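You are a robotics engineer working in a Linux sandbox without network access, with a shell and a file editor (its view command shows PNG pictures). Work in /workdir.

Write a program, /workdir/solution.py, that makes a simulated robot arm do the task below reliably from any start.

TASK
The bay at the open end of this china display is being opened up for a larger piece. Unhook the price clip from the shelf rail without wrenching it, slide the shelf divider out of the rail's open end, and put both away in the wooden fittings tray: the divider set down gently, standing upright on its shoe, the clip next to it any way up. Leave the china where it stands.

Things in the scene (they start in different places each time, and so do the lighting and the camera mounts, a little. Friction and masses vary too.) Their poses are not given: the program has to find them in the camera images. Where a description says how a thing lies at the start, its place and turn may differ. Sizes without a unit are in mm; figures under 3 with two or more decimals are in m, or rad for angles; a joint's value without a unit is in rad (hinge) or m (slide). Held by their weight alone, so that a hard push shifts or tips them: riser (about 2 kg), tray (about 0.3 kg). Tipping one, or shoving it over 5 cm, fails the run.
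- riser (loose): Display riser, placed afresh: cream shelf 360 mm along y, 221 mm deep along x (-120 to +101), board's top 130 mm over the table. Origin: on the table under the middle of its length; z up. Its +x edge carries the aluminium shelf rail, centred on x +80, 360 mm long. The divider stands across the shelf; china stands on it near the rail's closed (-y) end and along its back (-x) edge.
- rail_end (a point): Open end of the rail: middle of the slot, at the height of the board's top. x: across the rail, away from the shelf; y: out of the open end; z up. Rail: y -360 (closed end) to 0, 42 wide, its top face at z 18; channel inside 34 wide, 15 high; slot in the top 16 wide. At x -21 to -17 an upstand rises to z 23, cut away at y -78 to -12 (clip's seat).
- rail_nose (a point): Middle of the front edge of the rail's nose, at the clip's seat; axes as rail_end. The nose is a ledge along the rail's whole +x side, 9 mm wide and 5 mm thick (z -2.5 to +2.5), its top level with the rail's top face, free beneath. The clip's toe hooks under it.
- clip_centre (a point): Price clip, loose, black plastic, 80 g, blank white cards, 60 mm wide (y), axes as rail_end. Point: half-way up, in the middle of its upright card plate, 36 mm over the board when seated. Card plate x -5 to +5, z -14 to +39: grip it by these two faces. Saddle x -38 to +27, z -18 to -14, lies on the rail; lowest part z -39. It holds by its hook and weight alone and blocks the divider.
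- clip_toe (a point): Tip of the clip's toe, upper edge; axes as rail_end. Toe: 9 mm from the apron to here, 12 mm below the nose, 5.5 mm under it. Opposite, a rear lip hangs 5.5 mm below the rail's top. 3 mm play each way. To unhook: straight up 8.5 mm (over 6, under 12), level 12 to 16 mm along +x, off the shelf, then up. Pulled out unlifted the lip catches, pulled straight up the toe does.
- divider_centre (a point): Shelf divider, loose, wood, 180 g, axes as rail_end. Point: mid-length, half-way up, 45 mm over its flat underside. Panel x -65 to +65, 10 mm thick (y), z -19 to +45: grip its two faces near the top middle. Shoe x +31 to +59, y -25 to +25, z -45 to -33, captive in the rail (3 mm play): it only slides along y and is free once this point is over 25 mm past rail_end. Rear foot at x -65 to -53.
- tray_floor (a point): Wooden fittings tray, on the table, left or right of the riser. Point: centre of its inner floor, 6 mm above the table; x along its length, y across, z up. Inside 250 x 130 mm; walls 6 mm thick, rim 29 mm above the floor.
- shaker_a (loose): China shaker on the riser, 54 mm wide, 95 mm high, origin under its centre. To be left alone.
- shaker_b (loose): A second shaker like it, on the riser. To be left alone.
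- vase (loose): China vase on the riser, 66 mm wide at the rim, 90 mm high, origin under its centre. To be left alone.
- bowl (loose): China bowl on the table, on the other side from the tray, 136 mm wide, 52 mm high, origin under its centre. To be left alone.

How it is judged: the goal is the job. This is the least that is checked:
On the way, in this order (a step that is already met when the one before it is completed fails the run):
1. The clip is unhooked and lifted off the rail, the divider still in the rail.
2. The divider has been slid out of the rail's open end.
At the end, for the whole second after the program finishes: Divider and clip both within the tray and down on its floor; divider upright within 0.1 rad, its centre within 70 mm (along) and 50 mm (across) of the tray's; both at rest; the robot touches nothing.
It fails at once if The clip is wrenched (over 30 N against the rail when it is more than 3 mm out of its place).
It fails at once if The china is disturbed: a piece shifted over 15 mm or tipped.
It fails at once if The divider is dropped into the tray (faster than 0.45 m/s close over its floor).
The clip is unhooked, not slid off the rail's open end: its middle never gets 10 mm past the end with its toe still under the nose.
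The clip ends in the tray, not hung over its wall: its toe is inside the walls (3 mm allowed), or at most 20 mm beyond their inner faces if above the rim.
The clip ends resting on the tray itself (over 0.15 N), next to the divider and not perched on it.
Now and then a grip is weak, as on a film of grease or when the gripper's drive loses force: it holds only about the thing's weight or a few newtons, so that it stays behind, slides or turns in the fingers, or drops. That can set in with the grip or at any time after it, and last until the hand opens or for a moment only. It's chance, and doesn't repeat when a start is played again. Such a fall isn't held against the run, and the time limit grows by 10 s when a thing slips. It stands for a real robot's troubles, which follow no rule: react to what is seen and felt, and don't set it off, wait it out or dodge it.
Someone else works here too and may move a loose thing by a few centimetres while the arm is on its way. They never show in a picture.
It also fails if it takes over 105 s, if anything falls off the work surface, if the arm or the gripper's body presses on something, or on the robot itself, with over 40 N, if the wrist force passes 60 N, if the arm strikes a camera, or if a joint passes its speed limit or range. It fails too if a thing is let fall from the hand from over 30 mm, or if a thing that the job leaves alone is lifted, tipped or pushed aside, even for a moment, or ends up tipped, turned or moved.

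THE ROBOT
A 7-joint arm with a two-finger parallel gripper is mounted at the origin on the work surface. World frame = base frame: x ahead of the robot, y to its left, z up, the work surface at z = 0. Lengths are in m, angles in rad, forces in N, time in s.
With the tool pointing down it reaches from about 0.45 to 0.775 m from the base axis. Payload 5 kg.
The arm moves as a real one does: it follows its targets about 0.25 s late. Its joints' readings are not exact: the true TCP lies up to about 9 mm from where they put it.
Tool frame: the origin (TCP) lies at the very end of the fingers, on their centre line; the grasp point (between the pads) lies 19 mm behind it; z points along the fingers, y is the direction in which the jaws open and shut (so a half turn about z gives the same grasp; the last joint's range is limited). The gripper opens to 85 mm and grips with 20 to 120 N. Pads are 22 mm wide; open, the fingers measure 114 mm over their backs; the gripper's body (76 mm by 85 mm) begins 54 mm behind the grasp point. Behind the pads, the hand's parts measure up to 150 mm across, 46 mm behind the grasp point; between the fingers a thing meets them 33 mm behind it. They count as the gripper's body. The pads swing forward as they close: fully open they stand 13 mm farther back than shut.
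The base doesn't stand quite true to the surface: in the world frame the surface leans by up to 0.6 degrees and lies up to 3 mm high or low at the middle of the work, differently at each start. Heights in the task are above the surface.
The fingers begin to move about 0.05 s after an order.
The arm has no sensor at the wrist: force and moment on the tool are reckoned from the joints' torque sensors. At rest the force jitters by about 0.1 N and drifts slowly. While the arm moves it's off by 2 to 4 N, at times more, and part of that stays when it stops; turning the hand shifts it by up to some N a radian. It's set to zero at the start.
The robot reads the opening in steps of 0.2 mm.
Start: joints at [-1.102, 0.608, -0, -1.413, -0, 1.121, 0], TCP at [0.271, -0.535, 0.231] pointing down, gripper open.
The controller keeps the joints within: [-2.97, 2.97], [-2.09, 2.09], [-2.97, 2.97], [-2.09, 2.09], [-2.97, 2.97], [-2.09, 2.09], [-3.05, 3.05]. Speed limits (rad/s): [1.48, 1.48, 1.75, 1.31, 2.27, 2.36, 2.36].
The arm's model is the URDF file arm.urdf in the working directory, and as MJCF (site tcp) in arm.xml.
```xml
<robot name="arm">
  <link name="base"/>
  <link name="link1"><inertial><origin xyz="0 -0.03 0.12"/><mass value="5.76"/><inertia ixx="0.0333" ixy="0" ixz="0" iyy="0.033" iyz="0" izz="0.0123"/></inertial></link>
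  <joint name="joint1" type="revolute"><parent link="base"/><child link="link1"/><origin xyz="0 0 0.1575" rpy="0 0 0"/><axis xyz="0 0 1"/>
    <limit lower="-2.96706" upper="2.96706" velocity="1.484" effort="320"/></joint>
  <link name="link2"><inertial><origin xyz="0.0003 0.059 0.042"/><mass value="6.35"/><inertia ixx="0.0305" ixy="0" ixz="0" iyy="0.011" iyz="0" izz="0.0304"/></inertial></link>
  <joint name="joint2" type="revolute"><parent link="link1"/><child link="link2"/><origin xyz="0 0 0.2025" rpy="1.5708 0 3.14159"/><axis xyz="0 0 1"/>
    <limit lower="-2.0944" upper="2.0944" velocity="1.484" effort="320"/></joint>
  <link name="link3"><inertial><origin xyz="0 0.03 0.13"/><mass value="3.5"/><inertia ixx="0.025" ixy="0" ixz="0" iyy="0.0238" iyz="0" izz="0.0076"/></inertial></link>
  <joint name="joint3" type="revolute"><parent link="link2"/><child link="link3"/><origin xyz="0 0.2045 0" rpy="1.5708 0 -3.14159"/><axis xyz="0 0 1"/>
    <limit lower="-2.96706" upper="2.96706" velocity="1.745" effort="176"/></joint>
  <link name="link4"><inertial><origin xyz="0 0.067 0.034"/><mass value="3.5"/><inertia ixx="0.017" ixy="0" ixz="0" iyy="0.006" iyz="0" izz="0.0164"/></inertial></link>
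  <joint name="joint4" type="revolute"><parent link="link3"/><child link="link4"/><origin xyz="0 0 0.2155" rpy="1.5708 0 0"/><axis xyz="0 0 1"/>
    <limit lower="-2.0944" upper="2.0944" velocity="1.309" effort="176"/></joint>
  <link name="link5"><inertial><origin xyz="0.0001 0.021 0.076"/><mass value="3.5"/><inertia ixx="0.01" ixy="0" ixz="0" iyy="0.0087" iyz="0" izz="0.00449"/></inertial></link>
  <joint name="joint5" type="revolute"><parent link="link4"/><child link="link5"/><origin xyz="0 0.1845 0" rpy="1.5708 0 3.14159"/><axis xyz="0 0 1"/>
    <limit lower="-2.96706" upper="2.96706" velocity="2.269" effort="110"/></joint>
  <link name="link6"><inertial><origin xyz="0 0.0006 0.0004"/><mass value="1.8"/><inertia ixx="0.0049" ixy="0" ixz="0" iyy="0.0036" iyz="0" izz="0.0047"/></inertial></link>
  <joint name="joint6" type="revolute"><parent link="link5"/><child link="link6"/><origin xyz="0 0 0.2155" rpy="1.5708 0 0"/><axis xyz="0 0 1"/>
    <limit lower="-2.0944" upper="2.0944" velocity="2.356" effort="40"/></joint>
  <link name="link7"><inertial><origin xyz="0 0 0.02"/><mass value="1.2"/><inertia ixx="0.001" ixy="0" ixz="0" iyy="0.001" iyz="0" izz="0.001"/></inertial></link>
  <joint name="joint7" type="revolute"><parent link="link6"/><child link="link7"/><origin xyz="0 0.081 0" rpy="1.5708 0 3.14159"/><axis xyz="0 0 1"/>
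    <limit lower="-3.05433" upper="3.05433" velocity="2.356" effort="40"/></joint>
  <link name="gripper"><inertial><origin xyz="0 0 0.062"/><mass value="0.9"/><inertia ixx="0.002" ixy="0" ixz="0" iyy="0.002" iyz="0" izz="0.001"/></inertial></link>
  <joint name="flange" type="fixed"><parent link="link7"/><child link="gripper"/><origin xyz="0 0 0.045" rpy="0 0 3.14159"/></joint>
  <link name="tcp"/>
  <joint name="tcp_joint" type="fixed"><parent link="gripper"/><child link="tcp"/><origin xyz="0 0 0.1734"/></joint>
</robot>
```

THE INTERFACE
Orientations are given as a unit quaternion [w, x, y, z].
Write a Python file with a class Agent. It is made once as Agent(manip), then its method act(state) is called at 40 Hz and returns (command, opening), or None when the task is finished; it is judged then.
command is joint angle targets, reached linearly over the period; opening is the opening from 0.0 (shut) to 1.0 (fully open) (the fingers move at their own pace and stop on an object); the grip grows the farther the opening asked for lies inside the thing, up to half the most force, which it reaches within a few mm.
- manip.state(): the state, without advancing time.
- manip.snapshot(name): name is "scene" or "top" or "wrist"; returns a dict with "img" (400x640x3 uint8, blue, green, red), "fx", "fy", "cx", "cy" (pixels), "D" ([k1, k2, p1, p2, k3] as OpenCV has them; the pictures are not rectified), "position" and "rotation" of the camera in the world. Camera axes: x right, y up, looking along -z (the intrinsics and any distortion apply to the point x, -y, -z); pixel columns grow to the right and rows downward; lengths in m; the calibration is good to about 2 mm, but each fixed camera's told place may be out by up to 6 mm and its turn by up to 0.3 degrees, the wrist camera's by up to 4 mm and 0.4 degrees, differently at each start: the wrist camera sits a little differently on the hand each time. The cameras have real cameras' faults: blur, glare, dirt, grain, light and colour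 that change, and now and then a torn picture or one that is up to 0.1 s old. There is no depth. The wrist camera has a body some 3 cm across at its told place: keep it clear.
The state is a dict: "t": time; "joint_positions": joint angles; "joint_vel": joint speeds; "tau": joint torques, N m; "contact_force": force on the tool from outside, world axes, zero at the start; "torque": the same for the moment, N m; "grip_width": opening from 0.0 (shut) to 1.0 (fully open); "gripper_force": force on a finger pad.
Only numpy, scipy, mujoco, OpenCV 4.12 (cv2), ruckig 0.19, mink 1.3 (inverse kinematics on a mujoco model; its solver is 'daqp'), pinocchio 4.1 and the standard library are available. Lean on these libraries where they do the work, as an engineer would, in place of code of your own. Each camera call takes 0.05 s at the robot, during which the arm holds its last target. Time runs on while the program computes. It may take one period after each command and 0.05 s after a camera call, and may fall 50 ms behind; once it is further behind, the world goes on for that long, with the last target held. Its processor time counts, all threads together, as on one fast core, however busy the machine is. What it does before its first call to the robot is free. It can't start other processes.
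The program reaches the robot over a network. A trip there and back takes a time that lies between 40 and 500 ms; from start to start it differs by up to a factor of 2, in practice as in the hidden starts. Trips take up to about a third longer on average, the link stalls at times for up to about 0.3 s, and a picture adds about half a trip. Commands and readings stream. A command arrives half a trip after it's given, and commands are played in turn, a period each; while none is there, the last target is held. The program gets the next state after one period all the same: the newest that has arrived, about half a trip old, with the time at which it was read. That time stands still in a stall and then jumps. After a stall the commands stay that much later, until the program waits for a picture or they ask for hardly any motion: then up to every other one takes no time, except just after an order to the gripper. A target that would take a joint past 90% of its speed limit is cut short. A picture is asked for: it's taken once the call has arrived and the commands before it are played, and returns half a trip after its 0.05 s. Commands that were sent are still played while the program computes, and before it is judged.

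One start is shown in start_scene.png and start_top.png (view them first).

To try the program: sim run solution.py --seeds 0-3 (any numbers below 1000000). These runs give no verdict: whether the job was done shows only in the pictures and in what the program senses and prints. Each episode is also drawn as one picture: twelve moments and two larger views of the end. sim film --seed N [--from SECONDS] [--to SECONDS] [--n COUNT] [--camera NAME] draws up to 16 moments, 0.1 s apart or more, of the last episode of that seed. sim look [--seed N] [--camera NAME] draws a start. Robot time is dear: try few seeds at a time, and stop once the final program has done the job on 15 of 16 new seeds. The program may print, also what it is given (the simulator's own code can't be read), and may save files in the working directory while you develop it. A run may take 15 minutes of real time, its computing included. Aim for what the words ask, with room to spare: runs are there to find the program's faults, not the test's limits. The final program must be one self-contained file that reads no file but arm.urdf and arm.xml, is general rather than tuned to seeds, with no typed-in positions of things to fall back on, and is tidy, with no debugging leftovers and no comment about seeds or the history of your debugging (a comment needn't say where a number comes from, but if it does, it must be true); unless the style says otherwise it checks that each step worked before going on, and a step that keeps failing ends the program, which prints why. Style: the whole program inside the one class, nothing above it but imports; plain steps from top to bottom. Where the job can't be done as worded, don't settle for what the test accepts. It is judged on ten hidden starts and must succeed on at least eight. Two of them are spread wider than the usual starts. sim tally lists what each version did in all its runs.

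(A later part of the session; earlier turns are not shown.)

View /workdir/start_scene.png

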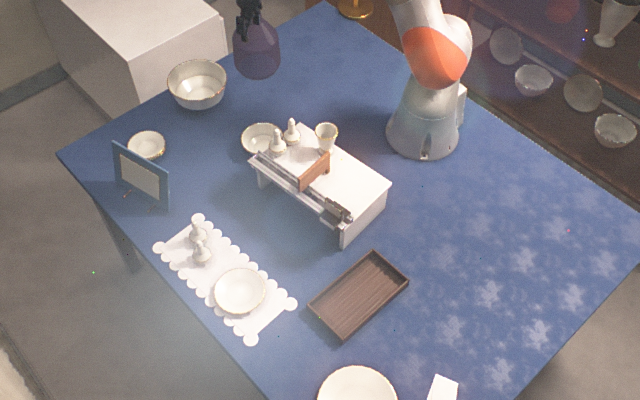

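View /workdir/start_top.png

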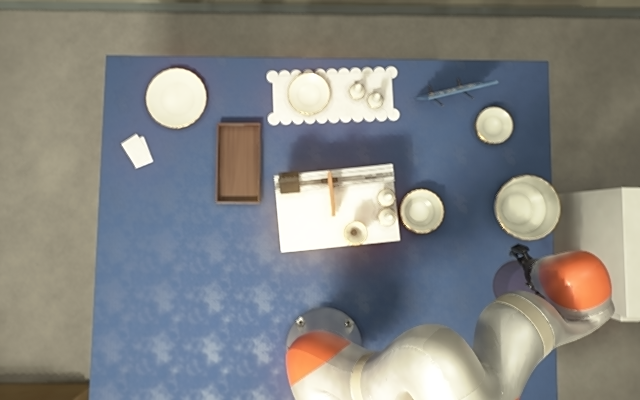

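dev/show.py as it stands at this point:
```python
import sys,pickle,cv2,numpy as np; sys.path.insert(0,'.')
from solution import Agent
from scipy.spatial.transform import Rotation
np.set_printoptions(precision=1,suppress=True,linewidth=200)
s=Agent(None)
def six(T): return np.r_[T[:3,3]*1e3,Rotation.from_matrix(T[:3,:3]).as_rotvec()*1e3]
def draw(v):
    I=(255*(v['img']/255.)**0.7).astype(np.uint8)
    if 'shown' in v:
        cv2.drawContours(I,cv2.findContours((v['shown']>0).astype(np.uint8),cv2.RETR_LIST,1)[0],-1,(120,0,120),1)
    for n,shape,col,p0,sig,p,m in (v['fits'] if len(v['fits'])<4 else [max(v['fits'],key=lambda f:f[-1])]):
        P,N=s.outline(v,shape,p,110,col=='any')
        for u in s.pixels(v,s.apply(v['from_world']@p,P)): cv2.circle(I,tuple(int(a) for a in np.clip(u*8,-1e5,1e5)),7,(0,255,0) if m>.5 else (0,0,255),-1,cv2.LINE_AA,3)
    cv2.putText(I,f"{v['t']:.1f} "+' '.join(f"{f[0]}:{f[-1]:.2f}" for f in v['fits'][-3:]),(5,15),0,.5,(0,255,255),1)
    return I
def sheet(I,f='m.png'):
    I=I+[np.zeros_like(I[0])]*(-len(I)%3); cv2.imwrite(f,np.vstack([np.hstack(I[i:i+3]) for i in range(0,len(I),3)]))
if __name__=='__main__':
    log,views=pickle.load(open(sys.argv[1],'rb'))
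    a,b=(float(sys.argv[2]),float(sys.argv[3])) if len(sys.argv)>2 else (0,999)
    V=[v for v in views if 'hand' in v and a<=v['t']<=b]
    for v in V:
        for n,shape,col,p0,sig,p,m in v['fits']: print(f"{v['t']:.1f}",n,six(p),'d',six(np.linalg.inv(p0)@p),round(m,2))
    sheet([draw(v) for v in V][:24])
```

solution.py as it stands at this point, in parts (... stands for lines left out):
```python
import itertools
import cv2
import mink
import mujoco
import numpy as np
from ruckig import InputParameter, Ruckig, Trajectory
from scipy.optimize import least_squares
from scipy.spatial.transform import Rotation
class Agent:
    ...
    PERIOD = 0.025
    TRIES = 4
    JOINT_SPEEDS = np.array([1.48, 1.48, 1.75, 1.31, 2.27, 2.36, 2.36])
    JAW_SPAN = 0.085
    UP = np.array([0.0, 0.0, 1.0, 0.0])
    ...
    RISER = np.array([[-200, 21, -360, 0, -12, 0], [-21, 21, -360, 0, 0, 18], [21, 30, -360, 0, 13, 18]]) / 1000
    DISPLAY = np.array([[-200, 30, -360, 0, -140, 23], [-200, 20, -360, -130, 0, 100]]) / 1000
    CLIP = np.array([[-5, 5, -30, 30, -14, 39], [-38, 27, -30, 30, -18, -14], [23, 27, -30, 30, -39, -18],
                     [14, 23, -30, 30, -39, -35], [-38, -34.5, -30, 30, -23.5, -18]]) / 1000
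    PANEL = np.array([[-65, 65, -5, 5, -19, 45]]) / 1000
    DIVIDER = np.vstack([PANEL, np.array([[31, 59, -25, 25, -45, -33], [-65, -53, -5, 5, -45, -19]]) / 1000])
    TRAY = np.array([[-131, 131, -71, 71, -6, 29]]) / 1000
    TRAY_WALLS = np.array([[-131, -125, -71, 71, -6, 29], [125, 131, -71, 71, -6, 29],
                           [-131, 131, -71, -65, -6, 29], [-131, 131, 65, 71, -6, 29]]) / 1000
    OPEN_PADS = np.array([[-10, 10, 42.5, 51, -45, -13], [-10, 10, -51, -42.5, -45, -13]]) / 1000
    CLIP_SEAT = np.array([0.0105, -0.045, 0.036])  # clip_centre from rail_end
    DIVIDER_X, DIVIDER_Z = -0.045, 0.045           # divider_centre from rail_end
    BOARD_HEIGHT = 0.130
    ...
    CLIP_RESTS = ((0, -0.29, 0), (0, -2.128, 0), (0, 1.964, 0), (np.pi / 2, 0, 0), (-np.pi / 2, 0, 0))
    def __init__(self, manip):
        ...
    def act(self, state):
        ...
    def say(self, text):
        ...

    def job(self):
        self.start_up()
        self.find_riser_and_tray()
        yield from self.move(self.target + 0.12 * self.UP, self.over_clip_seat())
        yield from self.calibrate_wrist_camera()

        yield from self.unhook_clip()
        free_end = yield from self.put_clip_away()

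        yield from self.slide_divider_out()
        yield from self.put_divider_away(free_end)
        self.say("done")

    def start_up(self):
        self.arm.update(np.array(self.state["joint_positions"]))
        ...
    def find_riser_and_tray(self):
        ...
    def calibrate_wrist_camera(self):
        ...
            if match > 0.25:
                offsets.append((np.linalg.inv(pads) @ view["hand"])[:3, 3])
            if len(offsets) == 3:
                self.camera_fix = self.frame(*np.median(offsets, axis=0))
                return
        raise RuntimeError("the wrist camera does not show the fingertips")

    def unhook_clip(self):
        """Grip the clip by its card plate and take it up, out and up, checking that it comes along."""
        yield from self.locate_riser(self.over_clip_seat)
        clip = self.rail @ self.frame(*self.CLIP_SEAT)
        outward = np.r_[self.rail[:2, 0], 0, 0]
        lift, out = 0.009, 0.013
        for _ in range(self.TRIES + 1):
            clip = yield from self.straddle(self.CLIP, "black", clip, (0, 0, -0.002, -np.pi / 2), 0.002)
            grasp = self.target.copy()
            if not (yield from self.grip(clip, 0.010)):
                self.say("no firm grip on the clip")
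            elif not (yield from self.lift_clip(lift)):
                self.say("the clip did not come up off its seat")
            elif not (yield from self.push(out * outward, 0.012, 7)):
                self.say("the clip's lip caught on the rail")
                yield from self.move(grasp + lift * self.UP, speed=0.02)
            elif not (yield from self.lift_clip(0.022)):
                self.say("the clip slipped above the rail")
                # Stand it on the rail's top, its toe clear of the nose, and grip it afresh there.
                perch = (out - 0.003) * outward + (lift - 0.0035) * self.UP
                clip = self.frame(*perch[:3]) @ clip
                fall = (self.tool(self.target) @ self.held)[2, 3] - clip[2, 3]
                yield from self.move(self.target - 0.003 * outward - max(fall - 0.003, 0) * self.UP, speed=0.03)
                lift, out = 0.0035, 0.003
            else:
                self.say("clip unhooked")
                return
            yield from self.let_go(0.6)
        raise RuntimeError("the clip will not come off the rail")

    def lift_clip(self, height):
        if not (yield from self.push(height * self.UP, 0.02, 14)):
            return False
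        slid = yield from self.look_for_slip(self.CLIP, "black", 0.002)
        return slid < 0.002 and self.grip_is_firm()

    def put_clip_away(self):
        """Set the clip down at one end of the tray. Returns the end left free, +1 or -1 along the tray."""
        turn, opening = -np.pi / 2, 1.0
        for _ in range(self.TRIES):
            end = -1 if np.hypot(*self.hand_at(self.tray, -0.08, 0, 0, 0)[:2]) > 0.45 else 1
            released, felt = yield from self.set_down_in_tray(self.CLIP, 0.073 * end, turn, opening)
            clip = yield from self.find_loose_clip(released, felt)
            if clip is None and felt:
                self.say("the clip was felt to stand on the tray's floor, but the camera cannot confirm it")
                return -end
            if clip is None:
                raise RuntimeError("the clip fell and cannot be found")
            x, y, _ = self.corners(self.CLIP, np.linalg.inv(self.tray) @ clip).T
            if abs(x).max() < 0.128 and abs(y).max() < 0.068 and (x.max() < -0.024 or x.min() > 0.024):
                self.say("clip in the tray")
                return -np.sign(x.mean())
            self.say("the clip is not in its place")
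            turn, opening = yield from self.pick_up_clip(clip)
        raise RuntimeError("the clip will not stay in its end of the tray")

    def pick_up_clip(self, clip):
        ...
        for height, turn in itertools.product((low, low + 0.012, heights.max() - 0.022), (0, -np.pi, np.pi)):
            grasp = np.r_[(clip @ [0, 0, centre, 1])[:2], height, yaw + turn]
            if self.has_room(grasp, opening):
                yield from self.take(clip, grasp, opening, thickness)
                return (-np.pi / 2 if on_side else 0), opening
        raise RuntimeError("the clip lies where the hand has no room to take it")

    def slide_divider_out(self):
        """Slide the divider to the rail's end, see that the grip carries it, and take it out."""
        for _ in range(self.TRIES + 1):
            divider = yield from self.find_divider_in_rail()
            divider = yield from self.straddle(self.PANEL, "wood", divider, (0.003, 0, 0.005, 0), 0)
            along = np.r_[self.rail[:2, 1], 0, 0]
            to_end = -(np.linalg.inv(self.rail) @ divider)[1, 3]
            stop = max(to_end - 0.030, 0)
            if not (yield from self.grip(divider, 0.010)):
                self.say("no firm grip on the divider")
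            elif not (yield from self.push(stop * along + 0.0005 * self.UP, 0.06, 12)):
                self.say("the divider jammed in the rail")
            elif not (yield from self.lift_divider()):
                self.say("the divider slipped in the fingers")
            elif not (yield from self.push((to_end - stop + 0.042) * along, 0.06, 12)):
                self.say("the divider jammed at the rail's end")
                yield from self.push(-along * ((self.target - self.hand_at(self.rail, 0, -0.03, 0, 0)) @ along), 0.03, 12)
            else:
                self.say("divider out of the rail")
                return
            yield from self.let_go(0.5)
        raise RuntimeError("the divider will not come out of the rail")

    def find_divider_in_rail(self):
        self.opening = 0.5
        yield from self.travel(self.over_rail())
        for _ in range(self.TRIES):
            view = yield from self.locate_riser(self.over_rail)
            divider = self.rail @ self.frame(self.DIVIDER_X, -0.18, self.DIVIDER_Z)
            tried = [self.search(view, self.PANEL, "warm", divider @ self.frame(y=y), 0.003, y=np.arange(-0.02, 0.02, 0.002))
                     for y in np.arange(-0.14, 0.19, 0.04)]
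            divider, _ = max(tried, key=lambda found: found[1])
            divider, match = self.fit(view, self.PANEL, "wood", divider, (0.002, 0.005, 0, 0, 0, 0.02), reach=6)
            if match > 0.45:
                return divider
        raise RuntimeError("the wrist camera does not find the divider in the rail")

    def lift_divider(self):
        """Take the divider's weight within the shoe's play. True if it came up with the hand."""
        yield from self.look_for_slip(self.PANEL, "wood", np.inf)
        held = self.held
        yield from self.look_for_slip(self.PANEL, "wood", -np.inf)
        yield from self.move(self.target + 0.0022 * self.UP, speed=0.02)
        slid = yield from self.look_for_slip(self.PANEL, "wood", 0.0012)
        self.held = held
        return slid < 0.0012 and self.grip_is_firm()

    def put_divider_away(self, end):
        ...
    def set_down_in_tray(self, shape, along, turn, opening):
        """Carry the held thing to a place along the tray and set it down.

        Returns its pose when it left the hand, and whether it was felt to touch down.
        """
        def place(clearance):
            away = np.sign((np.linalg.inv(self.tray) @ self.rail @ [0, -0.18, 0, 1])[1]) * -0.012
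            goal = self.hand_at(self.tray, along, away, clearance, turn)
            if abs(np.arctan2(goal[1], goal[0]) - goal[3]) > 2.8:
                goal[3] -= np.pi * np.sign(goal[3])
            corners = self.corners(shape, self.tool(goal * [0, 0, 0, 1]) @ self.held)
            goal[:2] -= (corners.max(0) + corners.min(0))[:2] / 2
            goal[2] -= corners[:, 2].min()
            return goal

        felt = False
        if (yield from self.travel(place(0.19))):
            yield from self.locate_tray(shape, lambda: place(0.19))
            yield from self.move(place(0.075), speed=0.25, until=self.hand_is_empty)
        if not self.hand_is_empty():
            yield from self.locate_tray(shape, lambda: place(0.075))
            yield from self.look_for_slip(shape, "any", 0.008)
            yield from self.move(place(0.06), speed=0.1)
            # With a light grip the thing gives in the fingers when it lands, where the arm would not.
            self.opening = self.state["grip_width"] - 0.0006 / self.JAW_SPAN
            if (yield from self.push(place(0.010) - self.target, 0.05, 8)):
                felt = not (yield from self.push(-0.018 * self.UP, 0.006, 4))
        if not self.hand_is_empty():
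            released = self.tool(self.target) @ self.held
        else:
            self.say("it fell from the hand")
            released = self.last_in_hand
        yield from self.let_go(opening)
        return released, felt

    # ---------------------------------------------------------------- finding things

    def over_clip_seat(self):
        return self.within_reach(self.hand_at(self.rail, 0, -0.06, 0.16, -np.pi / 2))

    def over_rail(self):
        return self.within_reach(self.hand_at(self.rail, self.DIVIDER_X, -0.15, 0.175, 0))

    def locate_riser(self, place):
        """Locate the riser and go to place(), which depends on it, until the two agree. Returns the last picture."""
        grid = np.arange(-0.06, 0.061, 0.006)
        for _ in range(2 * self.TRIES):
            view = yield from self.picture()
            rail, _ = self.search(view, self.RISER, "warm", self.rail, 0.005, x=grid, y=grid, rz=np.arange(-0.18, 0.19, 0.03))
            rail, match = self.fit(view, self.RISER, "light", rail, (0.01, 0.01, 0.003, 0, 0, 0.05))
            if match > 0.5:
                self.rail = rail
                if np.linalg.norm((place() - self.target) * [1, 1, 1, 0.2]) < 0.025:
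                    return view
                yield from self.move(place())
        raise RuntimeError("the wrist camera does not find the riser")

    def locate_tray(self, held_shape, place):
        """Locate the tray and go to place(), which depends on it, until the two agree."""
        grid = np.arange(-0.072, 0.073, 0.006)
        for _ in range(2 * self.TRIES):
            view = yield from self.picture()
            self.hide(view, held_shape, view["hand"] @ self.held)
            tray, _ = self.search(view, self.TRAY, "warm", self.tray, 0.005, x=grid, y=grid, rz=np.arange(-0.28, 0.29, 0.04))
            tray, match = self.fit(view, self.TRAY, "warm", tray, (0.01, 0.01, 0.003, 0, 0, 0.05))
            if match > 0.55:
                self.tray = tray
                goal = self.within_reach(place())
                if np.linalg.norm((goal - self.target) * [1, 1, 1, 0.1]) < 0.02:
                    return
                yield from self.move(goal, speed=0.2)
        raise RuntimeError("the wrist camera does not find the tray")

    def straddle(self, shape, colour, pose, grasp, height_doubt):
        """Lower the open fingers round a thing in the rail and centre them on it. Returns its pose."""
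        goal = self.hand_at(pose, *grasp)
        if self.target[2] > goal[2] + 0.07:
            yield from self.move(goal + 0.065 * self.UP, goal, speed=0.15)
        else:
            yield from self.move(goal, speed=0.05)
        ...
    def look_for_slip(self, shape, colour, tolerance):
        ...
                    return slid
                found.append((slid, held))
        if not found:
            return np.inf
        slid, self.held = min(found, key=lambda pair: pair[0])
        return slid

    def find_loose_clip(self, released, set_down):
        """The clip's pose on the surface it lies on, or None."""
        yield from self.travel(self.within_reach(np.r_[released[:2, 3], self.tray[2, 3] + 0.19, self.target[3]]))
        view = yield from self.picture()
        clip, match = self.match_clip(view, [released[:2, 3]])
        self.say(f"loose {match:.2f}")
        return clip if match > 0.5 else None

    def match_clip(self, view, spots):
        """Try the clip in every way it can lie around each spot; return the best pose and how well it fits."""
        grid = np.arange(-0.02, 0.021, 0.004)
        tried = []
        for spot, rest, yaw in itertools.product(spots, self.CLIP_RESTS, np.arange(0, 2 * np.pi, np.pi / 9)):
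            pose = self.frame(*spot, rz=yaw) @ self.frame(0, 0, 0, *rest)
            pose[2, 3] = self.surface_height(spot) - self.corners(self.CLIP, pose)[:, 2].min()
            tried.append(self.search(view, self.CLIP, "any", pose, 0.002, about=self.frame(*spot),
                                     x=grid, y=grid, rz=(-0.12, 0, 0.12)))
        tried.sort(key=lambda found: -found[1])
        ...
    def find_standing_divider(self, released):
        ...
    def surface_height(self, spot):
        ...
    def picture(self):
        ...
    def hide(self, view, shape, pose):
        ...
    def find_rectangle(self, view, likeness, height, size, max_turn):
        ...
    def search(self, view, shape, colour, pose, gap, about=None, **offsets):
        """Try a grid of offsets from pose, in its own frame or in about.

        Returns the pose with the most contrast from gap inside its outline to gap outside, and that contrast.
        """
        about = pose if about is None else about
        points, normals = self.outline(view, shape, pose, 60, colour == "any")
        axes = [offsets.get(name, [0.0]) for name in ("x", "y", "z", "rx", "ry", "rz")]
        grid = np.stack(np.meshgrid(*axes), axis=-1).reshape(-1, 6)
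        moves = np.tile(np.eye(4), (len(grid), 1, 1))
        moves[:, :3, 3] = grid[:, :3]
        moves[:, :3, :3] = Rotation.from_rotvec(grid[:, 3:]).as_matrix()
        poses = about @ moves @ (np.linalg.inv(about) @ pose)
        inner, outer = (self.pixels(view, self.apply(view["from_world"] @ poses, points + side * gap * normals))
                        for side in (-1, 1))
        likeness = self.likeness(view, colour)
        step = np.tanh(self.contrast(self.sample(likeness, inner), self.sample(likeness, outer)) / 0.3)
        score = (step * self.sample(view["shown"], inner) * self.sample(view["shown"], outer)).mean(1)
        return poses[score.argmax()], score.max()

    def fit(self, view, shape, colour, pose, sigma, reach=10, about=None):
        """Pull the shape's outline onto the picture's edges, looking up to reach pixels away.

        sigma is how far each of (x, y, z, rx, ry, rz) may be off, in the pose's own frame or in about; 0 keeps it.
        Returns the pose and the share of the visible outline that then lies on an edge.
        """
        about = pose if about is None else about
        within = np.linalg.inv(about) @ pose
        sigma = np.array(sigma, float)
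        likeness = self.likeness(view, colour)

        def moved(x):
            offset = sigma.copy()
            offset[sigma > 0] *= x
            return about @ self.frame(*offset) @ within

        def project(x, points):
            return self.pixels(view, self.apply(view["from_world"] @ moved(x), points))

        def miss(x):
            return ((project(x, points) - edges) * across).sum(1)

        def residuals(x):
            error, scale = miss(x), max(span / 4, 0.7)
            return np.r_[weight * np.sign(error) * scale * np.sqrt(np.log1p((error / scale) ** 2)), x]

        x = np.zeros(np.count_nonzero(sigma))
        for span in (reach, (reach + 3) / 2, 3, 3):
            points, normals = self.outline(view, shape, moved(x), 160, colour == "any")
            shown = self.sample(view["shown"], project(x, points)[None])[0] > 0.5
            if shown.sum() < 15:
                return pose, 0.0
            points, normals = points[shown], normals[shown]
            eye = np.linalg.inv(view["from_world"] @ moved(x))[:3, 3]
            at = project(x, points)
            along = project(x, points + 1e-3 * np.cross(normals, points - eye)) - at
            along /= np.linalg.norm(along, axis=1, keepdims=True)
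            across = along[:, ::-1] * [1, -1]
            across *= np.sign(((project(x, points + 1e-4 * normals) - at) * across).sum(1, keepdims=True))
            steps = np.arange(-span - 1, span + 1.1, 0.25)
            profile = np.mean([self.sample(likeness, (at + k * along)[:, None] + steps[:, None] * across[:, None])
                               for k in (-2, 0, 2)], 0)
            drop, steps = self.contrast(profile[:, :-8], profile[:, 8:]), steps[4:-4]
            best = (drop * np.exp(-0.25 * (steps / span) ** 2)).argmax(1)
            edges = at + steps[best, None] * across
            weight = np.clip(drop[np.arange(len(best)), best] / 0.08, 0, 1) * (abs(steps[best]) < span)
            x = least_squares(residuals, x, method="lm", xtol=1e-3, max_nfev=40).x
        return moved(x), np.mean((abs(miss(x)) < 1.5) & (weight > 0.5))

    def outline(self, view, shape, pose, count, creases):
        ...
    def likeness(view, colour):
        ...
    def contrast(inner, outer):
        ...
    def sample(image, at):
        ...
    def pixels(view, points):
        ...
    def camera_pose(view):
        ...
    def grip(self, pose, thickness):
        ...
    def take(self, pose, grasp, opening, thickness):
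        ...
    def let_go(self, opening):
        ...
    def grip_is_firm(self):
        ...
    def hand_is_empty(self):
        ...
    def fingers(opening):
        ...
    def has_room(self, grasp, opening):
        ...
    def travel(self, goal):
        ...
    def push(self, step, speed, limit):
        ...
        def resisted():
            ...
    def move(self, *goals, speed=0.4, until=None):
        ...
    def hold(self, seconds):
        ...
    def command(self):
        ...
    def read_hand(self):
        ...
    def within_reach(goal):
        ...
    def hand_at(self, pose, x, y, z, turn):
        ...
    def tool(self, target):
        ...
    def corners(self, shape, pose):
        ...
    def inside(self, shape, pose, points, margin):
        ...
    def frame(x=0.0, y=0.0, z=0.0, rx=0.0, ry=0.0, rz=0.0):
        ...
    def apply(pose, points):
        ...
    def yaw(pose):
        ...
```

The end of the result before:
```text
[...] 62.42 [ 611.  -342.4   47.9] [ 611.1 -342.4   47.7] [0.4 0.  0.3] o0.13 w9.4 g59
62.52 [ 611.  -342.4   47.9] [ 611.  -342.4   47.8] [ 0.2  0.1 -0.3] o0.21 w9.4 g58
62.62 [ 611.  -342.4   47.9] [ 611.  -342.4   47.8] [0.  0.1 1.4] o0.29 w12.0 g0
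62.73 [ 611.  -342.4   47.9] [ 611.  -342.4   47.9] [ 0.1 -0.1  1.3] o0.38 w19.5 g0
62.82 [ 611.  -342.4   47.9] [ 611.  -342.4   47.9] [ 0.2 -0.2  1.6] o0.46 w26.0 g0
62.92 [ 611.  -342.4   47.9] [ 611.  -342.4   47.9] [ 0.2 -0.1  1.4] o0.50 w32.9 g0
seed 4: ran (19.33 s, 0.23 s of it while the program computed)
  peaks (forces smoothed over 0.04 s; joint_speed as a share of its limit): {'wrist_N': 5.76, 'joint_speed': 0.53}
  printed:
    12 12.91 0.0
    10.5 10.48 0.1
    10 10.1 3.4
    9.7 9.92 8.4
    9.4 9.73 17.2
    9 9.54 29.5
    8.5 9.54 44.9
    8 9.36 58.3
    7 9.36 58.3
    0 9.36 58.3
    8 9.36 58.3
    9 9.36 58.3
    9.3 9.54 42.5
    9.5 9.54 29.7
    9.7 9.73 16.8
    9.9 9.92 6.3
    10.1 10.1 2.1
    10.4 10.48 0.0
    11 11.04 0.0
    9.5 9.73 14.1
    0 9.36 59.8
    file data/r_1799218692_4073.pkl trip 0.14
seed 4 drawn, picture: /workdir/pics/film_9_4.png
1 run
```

```bash
cd /workdir; cat > dev/ed.py <<'E'
import re
def method(s,name,new):
    m=re.search(r'(    @staticmethod\n)?    def '+name+r'\(.*?(?=\n    def |\n    @staticmethod|\n    # -----|\Z)',s,re.S)
    assert m,name
    return s[:m.start()]+(new.strip('\n')+'\n' if new else '')+s[m.end()+(0 if new else 1):]
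def rep(s,a,b):
    assert s.count(a)==1,(a,s.count(a)); return s.replace(a,b)
E
python - <<'E'
import sys; sys.path.insert(0,'dev')
from ed import *
s=open('solution.py').read()
s=method(s,'unhook_clip','''
    def unhook_clip(self):
        """Grip the clip by its card plate and take it up, out and up, checking that it comes along."""
        yield from self.locate_riser(self.over_clip_seat)
        clip = self.rail @ self.frame(*self.CLIP_SEAT)
        outward = np.r_[self.rail[:2, 0], 0, 0]
        lift, out = 0.009, 0.013
        for _ in range(self.TRIES + 1):
            clip = yield from self.straddle(self.CLIP, "black", clip, (0, 0, -0.002, -np.pi / 2), 0.024)
            grasp = self.target.copy()
            if not (yield from self.grip(clip, 0.010)):
                self.say("no firm grip on the clip")
            elif not (yield from self.lift(self.CLIP, "any", lift, 0.002)):
                self.say("the clip did not come up with the hand")
            elif not (yield from self.push(out * outward, 0.012, 7)):
                self.say("the clip's lip caught on the rail")
                yield from self.move(grasp + lift * self.UP, speed=0.02)
            elif not (yield from self.lift(self.CLIP, "any", 0.020, 0.004)):
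                self.say("the clip slipped above the rail")
                # Stand it on the rail's top, its toe clear of the nose, and grip it afresh there.
                perch = (out - 0.003) * outward + (lift - 0.0035) * self.UP
                clip = self.frame(*perch[:3]) @ clip
                fall = (self.tool(self.target) @ self.held)[2, 3] - clip[2, 3]
                yield from self.move(self.target - 0.003 * outward - max(fall - 0.004, 0) * self.UP, speed=0.03)
                lift, out = 0.0035, 0.003
            else:
                self.say("clip unhooked")
                return
            yield from self.let_go(0.6)
        raise RuntimeError("the clip will not come off the rail")
''')
s=method(s,'lift_clip','''
    def lift(self, shape, colour, height, tolerance):
        """Raise the held thing. True if the grip stays firm and the thing is seen to come up with it."""
        before = yield from self.see_held(shape, colour)
        raised = yield from self.push(height * self.UP, 0.02, 14)
        for _ in range(2):
            after = yield from self.see_held(shape, colour)
            if before is None or after is None:
                return False
            self.say(f"lift slid {self.slid(before, after)*1e3:.1f}")
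            if self.slid(before, after) < tolerance:
                return raised and self.grip_is_firm()
        self.held = after @ np.linalg.inv(before) @ self.held
        return False
''')
s=method(s,'slide_divider_out','''
    def slide_divider_out(self):
        """Slide the divider to the rail's end, see that the grip carries it, and take it out."""
        y = yield from self.find_divider_in_rail()
        along = np.r_[self.rail[:2, 1], 0, 0]
        for _ in range(self.TRIES + 1):
            divider = self.rail @ self.frame(self.DIVIDER_X, y, self.DIVIDER_Z)
            seen = yield from self.straddle(self.PANEL, "wood", divider, (0.003, 0, 0.005, 0), 0)
            y = (np.linalg.inv(self.rail) @ seen)[1, 3]
            stop = max(y, -0.030)
            if not (yield from self.grip(self.rail @ self.frame(self.DIVIDER_X, y, self.DIVIDER_Z), 0.010)):
                self.say("no firm grip on the divider")
            elif not (yield from self.push((stop - y) * along + 0.0005 * self.UP, 0.07, 12)):
                self.say("the divider jammed in the rail")
            elif not (yield from self.lift(self.PANEL, "wood", 0.0022, 0.0012)):
                self.say("the divider did not come up with the hand")
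            elif not (yield from self.push((0.042 - stop) * along, 0.07, 12)):
                self.say("the divider jammed at the rail's end")
                yield from self.push(-along * ((self.target - self.hand_at(self.rail, 0, stop, 0, 0)) @ along), 0.03, 12)
            else:
                self.say("divider out of the rail")
                return
            y = (np.linalg.inv(self.rail) @ self.tool(self.target))[1, 3]
            yield from self.let_go(0.5)
        raise RuntimeError("the divider will not come out of the rail")
''')
s=method(s,'find_divider_in_rail','''
    def find_divider_in_rail(self):
        """The divider's y from rail_end."""
        self.opening = 0.5
        yield from self.travel(self.over_rail())
        for _ in range(self.TRIES):
            view = yield from self.locate_riser(self.over_rail)
            tried = [self.search(view, self.PANEL, "warm", self.rail @ self.frame(self.DIVIDER_X, y, self.DIVIDER_Z),
                                 0.003, y=np.arange(-0.02, 0.021, 0.002)) for y in np.arange(-0.32, -0.03, 0.04)]
            divider, _ = max(tried, key=lambda found: found[1])
            divider, match = self.fit(view, self.PANEL, "wood", divider, (0.002, 0.005, 0.001, 0, 0, 0.02), reach=6)
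            if match > 0.4:
                return (np.linalg.inv(self.rail) @ divider)[1, 3]
        raise RuntimeError("the wrist camera does not find the divider in the rail")
''')
s=method(s,'lift_divider','')
a=s.index("        felt = False\n        if (yield from self.travel(place"); b=s.index("        if not self.hand_is_empty():\n            released")
s=s[:a]+'''        felt = False
        yield from self.travel(place(0.10))
        for clearance in (0.10, 0.042):
            if not self.hand_is_empty():
                yield from self.move(self.within_reach(place(clearance)), speed=0.2)
                view = yield from self.locate_tray(shape, lambda: place(clearance))
                seen = self.fit_held(view, shape, "any")
                self.say(f"tray slid {None if seen is None else self.slid(self.held, seen)*1e3}")
                if seen is not None and self.slid(self.held, seen) > 0.006:
                    self.say("it has slid in the fingers")
                    self.held = seen
        if not self.hand_is_empty():
            yield from self.move(np.r_[place(0)[:2], self.target[2], place(0)[3]], speed=0.1)
            felt = not (yield from self.push(place(0.008) - self.target, 0.008 if seen is None else 0.035, 6))
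        if not felt and not self.hand_is_empty():
            # With a light grip the thing gives in the fingers when it lands, where the arm would not.
            if self.grip_is_firm():
                self.opening = self.state["grip_width"] + 0.00035 / self.JAW_SPAN
            felt = not (yield from self.push(-0.014 * self.UP, 0.005, 3))
            self.say(f"touch {felt} {(self.target[2]-place(0)[2])*1e3:.1f} g{self.state['gripper_force']:.0f}")
'''+s[b:]
s=method(s,'locate_riser','''
    def locate_riser(self, place):
        """Locate the riser and go to place(), which depends on it, until the two agree. Returns the last picture."""
        grid = np.arange(-0.054, 0.055, 0.006)
        for _ in range(2 * self.TRIES):
            view = yield from self.picture()
            guesses = [self.search(view, self.RISER, colour, self.rail, 0.005, x=grid, y=grid, rz=3 * grid[::2])[0]
                       for colour in ("light", "warm")]
            rail, match = self.best_fit(view, self.RISER, "light", guesses, (0.01, 0.01, 0.003, 0, 0, 0.05))
            if match > 0.5:
                self.rail = rail
                if np.linalg.norm((place() - self.target) * [1, 1, 1, 0.2]) < 0.025:
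                    return view
                yield from self.move(place())
        raise RuntimeError("the wrist camera does not find the riser")
''')
s=method(s,'locate_tray','''
    def locate_tray(self, held_shape, place):
        """Locate the tray and go to place(), which depends on it, until the two agree. Returns the last picture."""
        grid = np.arange(-0.066, 0.067, 0.006)
        for _ in range(2 * self.TRIES):
            view = yield from self.picture()
            around = dict(view, shown=view["shown"].copy())
            self.hide(around, held_shape, view["hand"] @ self.held)
            tray, _ = self.search(around, self.TRAY, "warm", self.tray, 0.005, x=grid, y=grid, rz=4 * grid[1::2])
            tray, match = self.fit(around, self.TRAY, "warm", tray, (0.01, 0.01, 0.003, 0, 0, 0.05))
            if match > 0.55:
                self.tray = tray
                goal = self.within_reach(place())
                if np.linalg.norm((goal - self.target) * [1, 1, 1, 0.1]) < 0.03:
                    return view
                yield from self.move(goal, speed=0.2)
        raise RuntimeError("the wrist camera does not find the tray")
''')
s=method(s,'straddle','''
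    def straddle(self, shape, colour, pose, grasp, x_range):
        """Lower the open fingers round a thing in the rail and centre them on it. Returns its pose.

        With an x_range of 0 the thing is only looked for along the rail.
        """
        goal = self.hand_at(pose, *grasp)
        if self.target[2] > goal[2] + 0.07:
            yield from self.move(goal + 0.065 * self.UP, goal, speed=0.15)
        else:
            yield from self.move(goal, speed=0.05)
        for _ in range(self.TRIES):
            view = yield from self.picture()
            seen, _ = self.search(view, shape, colour, pose, 0.002,
                                  x=np.arange(-x_range, x_range + 0.001, 0.002), y=np.arange(-0.024, 0.025, 0.002))
            seen, match = self.fit(view, shape, colour, seen, (0.003, 0.003, 0.002, 0, 0, 0.01), reach=6)
            if match > 0.4:
                shift = (np.linalg.inv(pose) @ seen)[:2, 3] * [x_range > 0, 1]
                pose = pose @ self.frame(*shift)
                yield from self.move(self.hand_at(pose, *grasp), speed=0.05)
                if np.linalg.norm(shift) < 0.004:
                    return pose
        raise RuntimeError("the wrist camera does not show the thing between the fingers")
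''')
s=method(s,'look_for_slip','''
    def see_held(self, shape, colour):
        """The held thing's pose in the tool frame as the wrist camera sees it, or None."""
        for _ in range(3):
            seen = self.fit_held((yield from self.picture()), shape, colour)
            if seen is not None:
                return seen
        return None

    def fit_held(self, view, shape, colour):
        """A held thing can slide down the pads and turn about their middle."""
        pads = view["hand"] @ self.frame(z=-0.019)
        pose = view["hand"] @ self.held
        slipped, _ = self.search(view, shape, colour, pose, 0.0015, about=pads,
                                 z=np.arange(-0.004, 0.036, 0.002), ry=np.arange(-0.4, 0.41, 0.025))
        pose, match = self.best_fit(view, shape, colour, [pose, slipped], (0.0005, 0.0003, 0.005, 0, 0.03, 0.003), 4, pads)
        return np.linalg.inv(view["hand"]) @ pose if match > 0.4 else None

    @staticmethod
    def slid(before, after):
        """How far the spot that lay between the pads has gone down the fingers."""
        return (after @ np.linalg.inv(before) @ [0, 0, -0.019, 1])[2] + 0.019
''')
s=rep(s,'''.mean(1)
        return poses[''','''.mean(1)
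        # Where the picture leaves a direction open, the smaller offset wins.
        score -= 0.02 * ((grid / (abs(grid).max(0) + 1e-9)) ** 2).sum(1)
        return poses[''')
s=rep(s,'''    def fit(self, view''','''    def best_fit(self, view, shape, colour, guesses, *settings):
        return max((self.fit(view, shape, colour, guess, *settings) for guess in guesses), key=lambda found: found[1])

    def fit(self, view''')
s=method(s,'find_loose_clip','''
    def find_loose_clip(self, released, set_down):
        """The clip's pose on the surface it lies on, or None."""
        spot = released[:2, 3]
        yield from self.travel(self.within_reach(np.r_[spot, self.rail[2, 3] + 0.175, self.target[3]]))
        view = yield from self.picture()
        for d in ([0.05,0,-0.06,0],[-0.03,0.05,-0.06,0.0]):
            yield from self.move(self.within_reach(np.r_[spot, self.rail[2, 3] + 0.175, self.target[3]]+d))
            view = yield from self.picture()
        clip, match = self.match_clip(view, [released[:2, 3]])
        self.say(f"loose {match:.2f}")
        return clip if match > 0.5 else None
''')
open('solution.py','w').write(s)
E
cat > dev/t3.py <<'E'
import sys; sys.path.insert(0,'dev')
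from show import *
inv=np.linalg.inv
for f,sets in (('data/r_1799217906_4144.pkl',((s.CLIP,8,23),)),('data/r_1799218542_4101.pkl',((s.CLIP,8,22),)),('data/r_1799218569_4051.pkl',((s.CLIP,7,21),))):
    log,views=pickle.load(open(f,'rb')); V=[v for v in views if 'hand' in v]
    for shape,a,b in sets:
        W=[v for v in V if a<v['t']<b]; held=inv(W[0]['hand'])@W[0]['fits'][0][5]; held[:2,3]=0
        for v in W[1:]:
            v['shown'][3:-3,3:-3]=1; s.hide(v,s.fingers(.11),v['hand']); o=[]
            for col in ('any','black'):
              for dz in (0,4,9,20):
                s.held=s.frame(z=-dz/1e3)@held; p=s.fit_held(v,shape,col); o.append(np.nan if p is None else s.slid(s.held,p)*1e3-dz)
            print(round(v['t'],1),np.array(o))
log,views=pickle.load(open('data/r_1799218452_4048.pkl','rb')); v=[v for v in views if 'hand' in v][3]
s.rail=s.frame(.63,.19,.13); s.target=np.zeros(4)
def pic(): return v; yield
s.picture=pic
try: next(s.locate_riser(lambda:s.target))
except StopIteration: print(six(s.rail))
E
python dev/t3.py
```

```text
10.9 [ 0.5  0.5  0.6  0.5  0.   0.  -2.7  0.2]
12.3 [ 0.5  0.4  0.5  0.5 -0.  -2.9 -2.9  0.2]
15.3 [ 0.1  0.1 -0.1  0.1 -0.3 -0.3 -0.2 -0.2]
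18.8 [-1.8 -1.8 -2.1 -1.8 -1.3 -1.3 -1.1 -0.9]
20.6 [-0.8 -0.9 -1.4 -0.7 -0.7 -3.6 -3.7 -0.3]
22.1 [-3.1 -3.  -3.3 -3.   nan  5.1  3.6  nan]
11.5 [-0.3 -0.3 -0.4 -0.4 -0.9 -1.  -3.2 -3.2]
15.1 [-0.5 -0.6 -0.6 -0.6 -3.3 -3.4 -3.4 -3.4]
19.3 [-1.6 -1.6 -1.6 -1.6 -3.3 -3.2 -3.2 -3.2]
21.2 [-1.6 -1.7 -1.7 -1.7 -2.9 -2.8 -5.  -5.8]
21.5 [-1.7 -1.7 -1.8 -1.8 -2.8 -2.7 -5.  -5.8]
10.4 [ 0.1 -0.  -0.  -0.6 -3.4 -3.3 -3.4 -2.6]
14.0 [ 0.   0.1 -0.1 -0.4 -3.5 -3.5 -3.6 -3.7]
18.3 [-1.7 -1.8 -1.9 -2.1 -1.1 -3.8 -1.2 -1.8]
20.3 [-0.5 -0.6 -0.7 -1.6 -1.  -1.  -1.2 -1.9]
20.6 [-0.7 -0.7 -0.7 -1.6 -1.  -3.7 -1.2 -1.8]
[637.1 213.7 123.5   0.    0.   17.2]
```

```bash
cd /workdir; python - <<'E'
import sys; sys.path.insert(0,'dev')
from ed import *
s=open('solution.py').read()
s=method(s,'find_loose_clip','''
    def find_loose_clip(self, released, set_down):
        """The clip's pose on the surface it lies on, or None."""
        spot = released[:2, 3]
        if set_down:
            yield from self.move(self.within_reach(np.r_[spot, self.tray[2, 3] + 0.19, self.target[3]]))
            view = yield from self.picture()
            clip, match = self.match_clip([view], [spot], [released @ self.frame(0, 0, 0, *self.CLIP_RESTS[0]), released])
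            self.say(f"expected {match:.2f}")
            if match > 0.55:
                return clip
        for shift in ((0, 0), (0.1, 0), (-0.1, 0)):
            yield from self.travel(self.within_reach(np.r_[spot + shift, self.rail[2, 3] + 0.2, self.target[3]]))
            views = [(yield from self.picture())]
            spots = self.dark_spots(views[0], spot)
            clip, match = self.match_clip(views, spots, self.clip_poses())
            self.say(f"far {match:.2f} {clip[:3,3].round(3)}")
            for side in (-0.04, 0.06):
                goal = np.r_[clip[:2, 3] + [side, side / 2], clip[2, 3] + 0.14, self.target[3]]
                if not self.has_room(goal - 0.02 * self.UP, 1.0):
                    goal[2] = self.rail[2, 3] + 0.14
                yield from self.travel(self.within_reach(goal))
                views.append((yield from self.picture()))
            clip, match = self.match_clip(views[1:], [clip[:2, 3]], self.clip_poses())
            self.say(f"near {match:.2f} {clip[:3,3].round(3)} {clip[2,:3].round(2)}")
            if match > 0.5:
                return clip
        return None

    def dark_spots(self, view, near):
        """Places of clip-sized patches that differ from their surroundings and are not as white as china."""
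        grid = np.arange(-0.3, 0.3, 0.004)
        x, y = np.meshgrid(grid + near[0], grid + near[1], indexing="ij")
        plane = np.dstack([x, y, np.full_like(x, self.tray[2, 3] + 0.03)])
        at = self.pixels(view, self.apply(view["from_world"], plane))
        flat = self.sample(view["img"], at)
        patch, around = (np.log(cv2.medianBlur(flat, size) + 15.0) for size in (5, 35))
        change = patch - around
        odd = np.minimum(np.hypot(np.minimum(change[..., 1], 0), 2 * (change[..., 2] - change[..., 0])), 0.7)
        grey = np.exp(-(np.ptp(patch, axis=2) / 0.3) ** 2) * (patch[..., 1] < np.log(215))
        score = cv2.blur(odd * grey * self.sample(view["shown"], at), (11, 11))
        spots = []
        for _ in range(4):
            k = score.argmax()
            score[np.hypot(x - x.flat[k], y - y.flat[k]) < 0.05] = 0
            eye, spot = np.linalg.inv(view["from_world"])[:3, 3], plane.reshape(-1, 3)[k]
            on_board = eye + (spot - eye) * (eye[2] - self.rail[2, 3] - 0.03) / (eye[2] - spot[2])
            spots.append(on_board[:2] if self.surface_height(on_board[:2]) == self.rail[2, 3] else spot[:2])
        return spots

    def clip_poses(self):
        return [self.frame(rz=yaw) @ self.frame(0, 0, 0, *rest)
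                for rest in self.CLIP_RESTS for yaw in np.arange(0, 2 * np.pi, np.pi / 9)]
''')
s=method(s,'match_clip','''
    def match_clip(self, views, spots, attitudes):
        """Try the clip in these attitudes around each spot; return the pose that fits all views best, and how well."""
        grid = np.arange(-0.02, 0.021, 0.004)
        tried = []
        for spot, attitude in itertools.product(spots, attitudes):
            pose = self.frame(*(spot - attitude[:2, 3])) @ attitude
            pose[2, 3] += self.surface_height(spot) - self.corners(self.CLIP, pose)[:, 2].min()
            tried.append(self.search(views[0], self.CLIP, "any", pose, 0.002, about=self.frame(*spot),
                                     x=grid, y=grid, rz=(-0.12, 0, 0.12)))
        best = None, -1
        for pose, _ in sorted(tried, key=lambda found: -found[1])[:10]:
            fits = [self.fit(view, self.CLIP, "any", pose, (0.003, 0.003, 0.001, 0, 0, 0.07), 5, self.frame(*pose[:3, 3]))
                    for view in views]
            match = np.mean([match for _, match in fits])
            if match > best[1]:
                best = fits[0][0], match
        return best
''')
open('solution.py','w').write(s)
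E
cat > dev/drop.py <<'E'
    def job(s):
        s.start_up(); s.find_riser_and_tray()
        yield from s.move(s.target + 0.12 * s.UP, s.over_clip_seat())
        yield from s.calibrate_wrist_camera()
        yield from s.unhook_clip()
        for k in range(4):
            yield from s.travel(np.array([0.5-0.02*k,0.0,0.31,-1.5+0.4*k]))
            goal=np.array([0.42,-0.45,0.2,-1.2+0.3*k]) if s.tray[1,3]>0 else np.array([0.42,0.42,0.2,-1.2+0.3*k])
            goal=np.array([0.52,0.33,0.22,-1.2+0.5*k]) if k%2 else np.array([0.36,0.33,0.2,-1.2+0.5*k])
            yield from s.move(goal-[0,0.1,0,0]) if k%2 else s.hold(0.1)
            n=0
            for c in s.move(goal,speed=0.3):
                if np.linalg.norm((s.target-goal)[:3])<0.005+0.01*k: s.opening=1.0; s.hand_is_empty() if n==0 else 0; n+=1
                yield c
            rel=s.last_in_hand; yield from s.let_go(1.0)
            clip=yield from s.find_loose_clip(rel,False)
            if clip is None: return
            yield from s.pick_up_clip(clip)
            s.say(f"picked {s.state['grip_width']*85:.1f}")
E
sed -i 's/-0.45,0.2,-1.2/-0.45,0.2,-1.2/' dev/drop.py
cat solution.py dev/shim.py dev/drop.py > dev/run.py; sim run dev/run.py --seeds 8; cat solution.py dev/shim.py > dev/run2.py; sim run dev/run2.py --seeds 3-5
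```

```text
seed 8: stopped at 105.01 s: out of time (105.01 s, 18.1 s of it while the program computed)
  peaks (forces smoothed over 0.04 s; joint_speed as a share of its limit): {'wrist_N': 7.69, 'joint_speed': 0.73}
  printed:
     11.6 s: lift slid -0.3
     15.8 s: lift slid 0.0
     15.8 s: clip unhooked
     23.0 s: far 0.76 [0.308 0.334 0.034]
     30.8 s: near 0.83 [0.308 0.333 0.035] [0.29 0.   0.96]
     39.7 s: picked 58.8
     47.8 s: far 0.59 [0.631 0.263 0.162]
     53.6 s: near 0.37 [0.634 0.25  0.167] [0.29 0.   0.96]
     57.0 s: far 0.67 [0.646 0.119 0.163]
     62.9 s: near 0.44 [0.636 0.11  0.161] [0. 1. 0.]
     66.2 s: far 0.79 [0.44  0.501 0.029]
     73.7 s: near 0.79 [0.442 0.501 0.03 ] [0. 1. 0.]
     81.6 s: picked 9.4
     89.4 s: far 0.61 [0.337 0.382 0.024]
     96.8 s: near 0.67 [0.339 0.381 0.021] [ 0.85  0.   -0.53]
    file data/r_1799219153_4342.pkl trip 0.16
    104.9 s: picked 58.4
seed 8 drawn, picture: /workdir/pics/film_10_8.png
1 run
seed 3: ran (56.76 s, 3.12 s of it while the program computed)
  peaks (forces smoothed over 0.04 s; joint_speed as a share of its limit): {'wrist_N': 28.84, 'joint_speed': 0.74}; upsets: ['tray was moved 25 mm at 6.2 s']
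  printed:
     10.4 s: lift slid 0.3
     14.5 s: lift slid 0.8
     14.5 s: clip unhooked
     17.7 s: tray slid -1.18583181482982
     19.5 s: tray slid -0.6875647822352122
     25.1 s: touch True -2.8 g15
     27.4 s: expected 0.81
     27.4 s: clip in the tray
     41.2 s: lift slid -0.1
     43.2 s: divider out of the rail
     45.8 s: tray slid 2.4773009287051146
     47.5 s: tray slid 2.7469406178940483
     52.1 s: touch True 2.4 g15
     54.3 s: standing 0.87
     54.3 s: divider upright in the tray
     54.3 s: done
    file data/r_1799219301_4048.pkl trip 0.11
seed 4: ran (58.5 s, 2.9 s of it while the program computed)
  peaks (forces smoothed over 0.04 s; joint_speed as a share of its limit): {'wrist_N': 30.08, 'joint_speed': 0.53}
  printed:
     10.6 s: lift slid -0.1
     14.8 s: lift slid 0.4
     14.8 s: clip unhooked
     19.3 s: tray slid 1.8753300203589487
     21.1 s: tray slid -0.5348628839477663
     25.4 s: touch True 4.5 g15
     27.6 s: expected 0.63
     27.6 s: clip in the tray
     41.1 s: lift slid 0.1
     43.1 s: divider out of the rail
     47.4 s: tray slid 3.195213564336493
     49.0 s: tray slid 4.145170244519092
     53.5 s: touch True 3.1 g16
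     55.8 s: standing 0.85
     55.8 s: divider upright in the tray
     55.8 s: done
    file data/r_1799219308_4073.pkl trip 0.14
seed 5: ran (61.3 s, 2.59 s of it while the program computed)
  peaks (forces smoothed over 0.04 s; joint_speed as a share of its limit): {'wrist_N': 17.81, 'joint_speed': 0.75}
  printed:
     10.4 s: lift slid -0.2
     14.7 s: lift slid 0.0
     14.7 s: clip unhooked
     18.4 s: tray slid -0.6211134007206264
     20.1 s: tray slid -3.1076271625626837
     23.3 s: touch True 8.8 g27
     25.6 s: expected 0.77
     25.6 s: clip in the tray
     36.5 s: lift slid 0.4
     36.5 s: the divider did not come up with the hand
     44.6 s: lift slid -0.0
     46.6 s: divider out of the rail
     49.7 s: tray slid 3.3534818763747802
     51.4 s: tray slid 6.461975776875918
     51.4 s: it has slid in the fingers
     56.9 s: touch False -6.0 g16
     59.2 s: standing 0.87
     59.2 s: divider upright in the tray
     59.2 s: done
    file data/r_1799219317_4068.pkl trip 0.15
seed 3 drawn, picture: /workdir/pics/film_13_3.png
seed 4 drawn, picture: /workdir/pics/film_13_4.png
seed 5 drawn, picture: /workdir/pics/film_13_5.png
3 run
```

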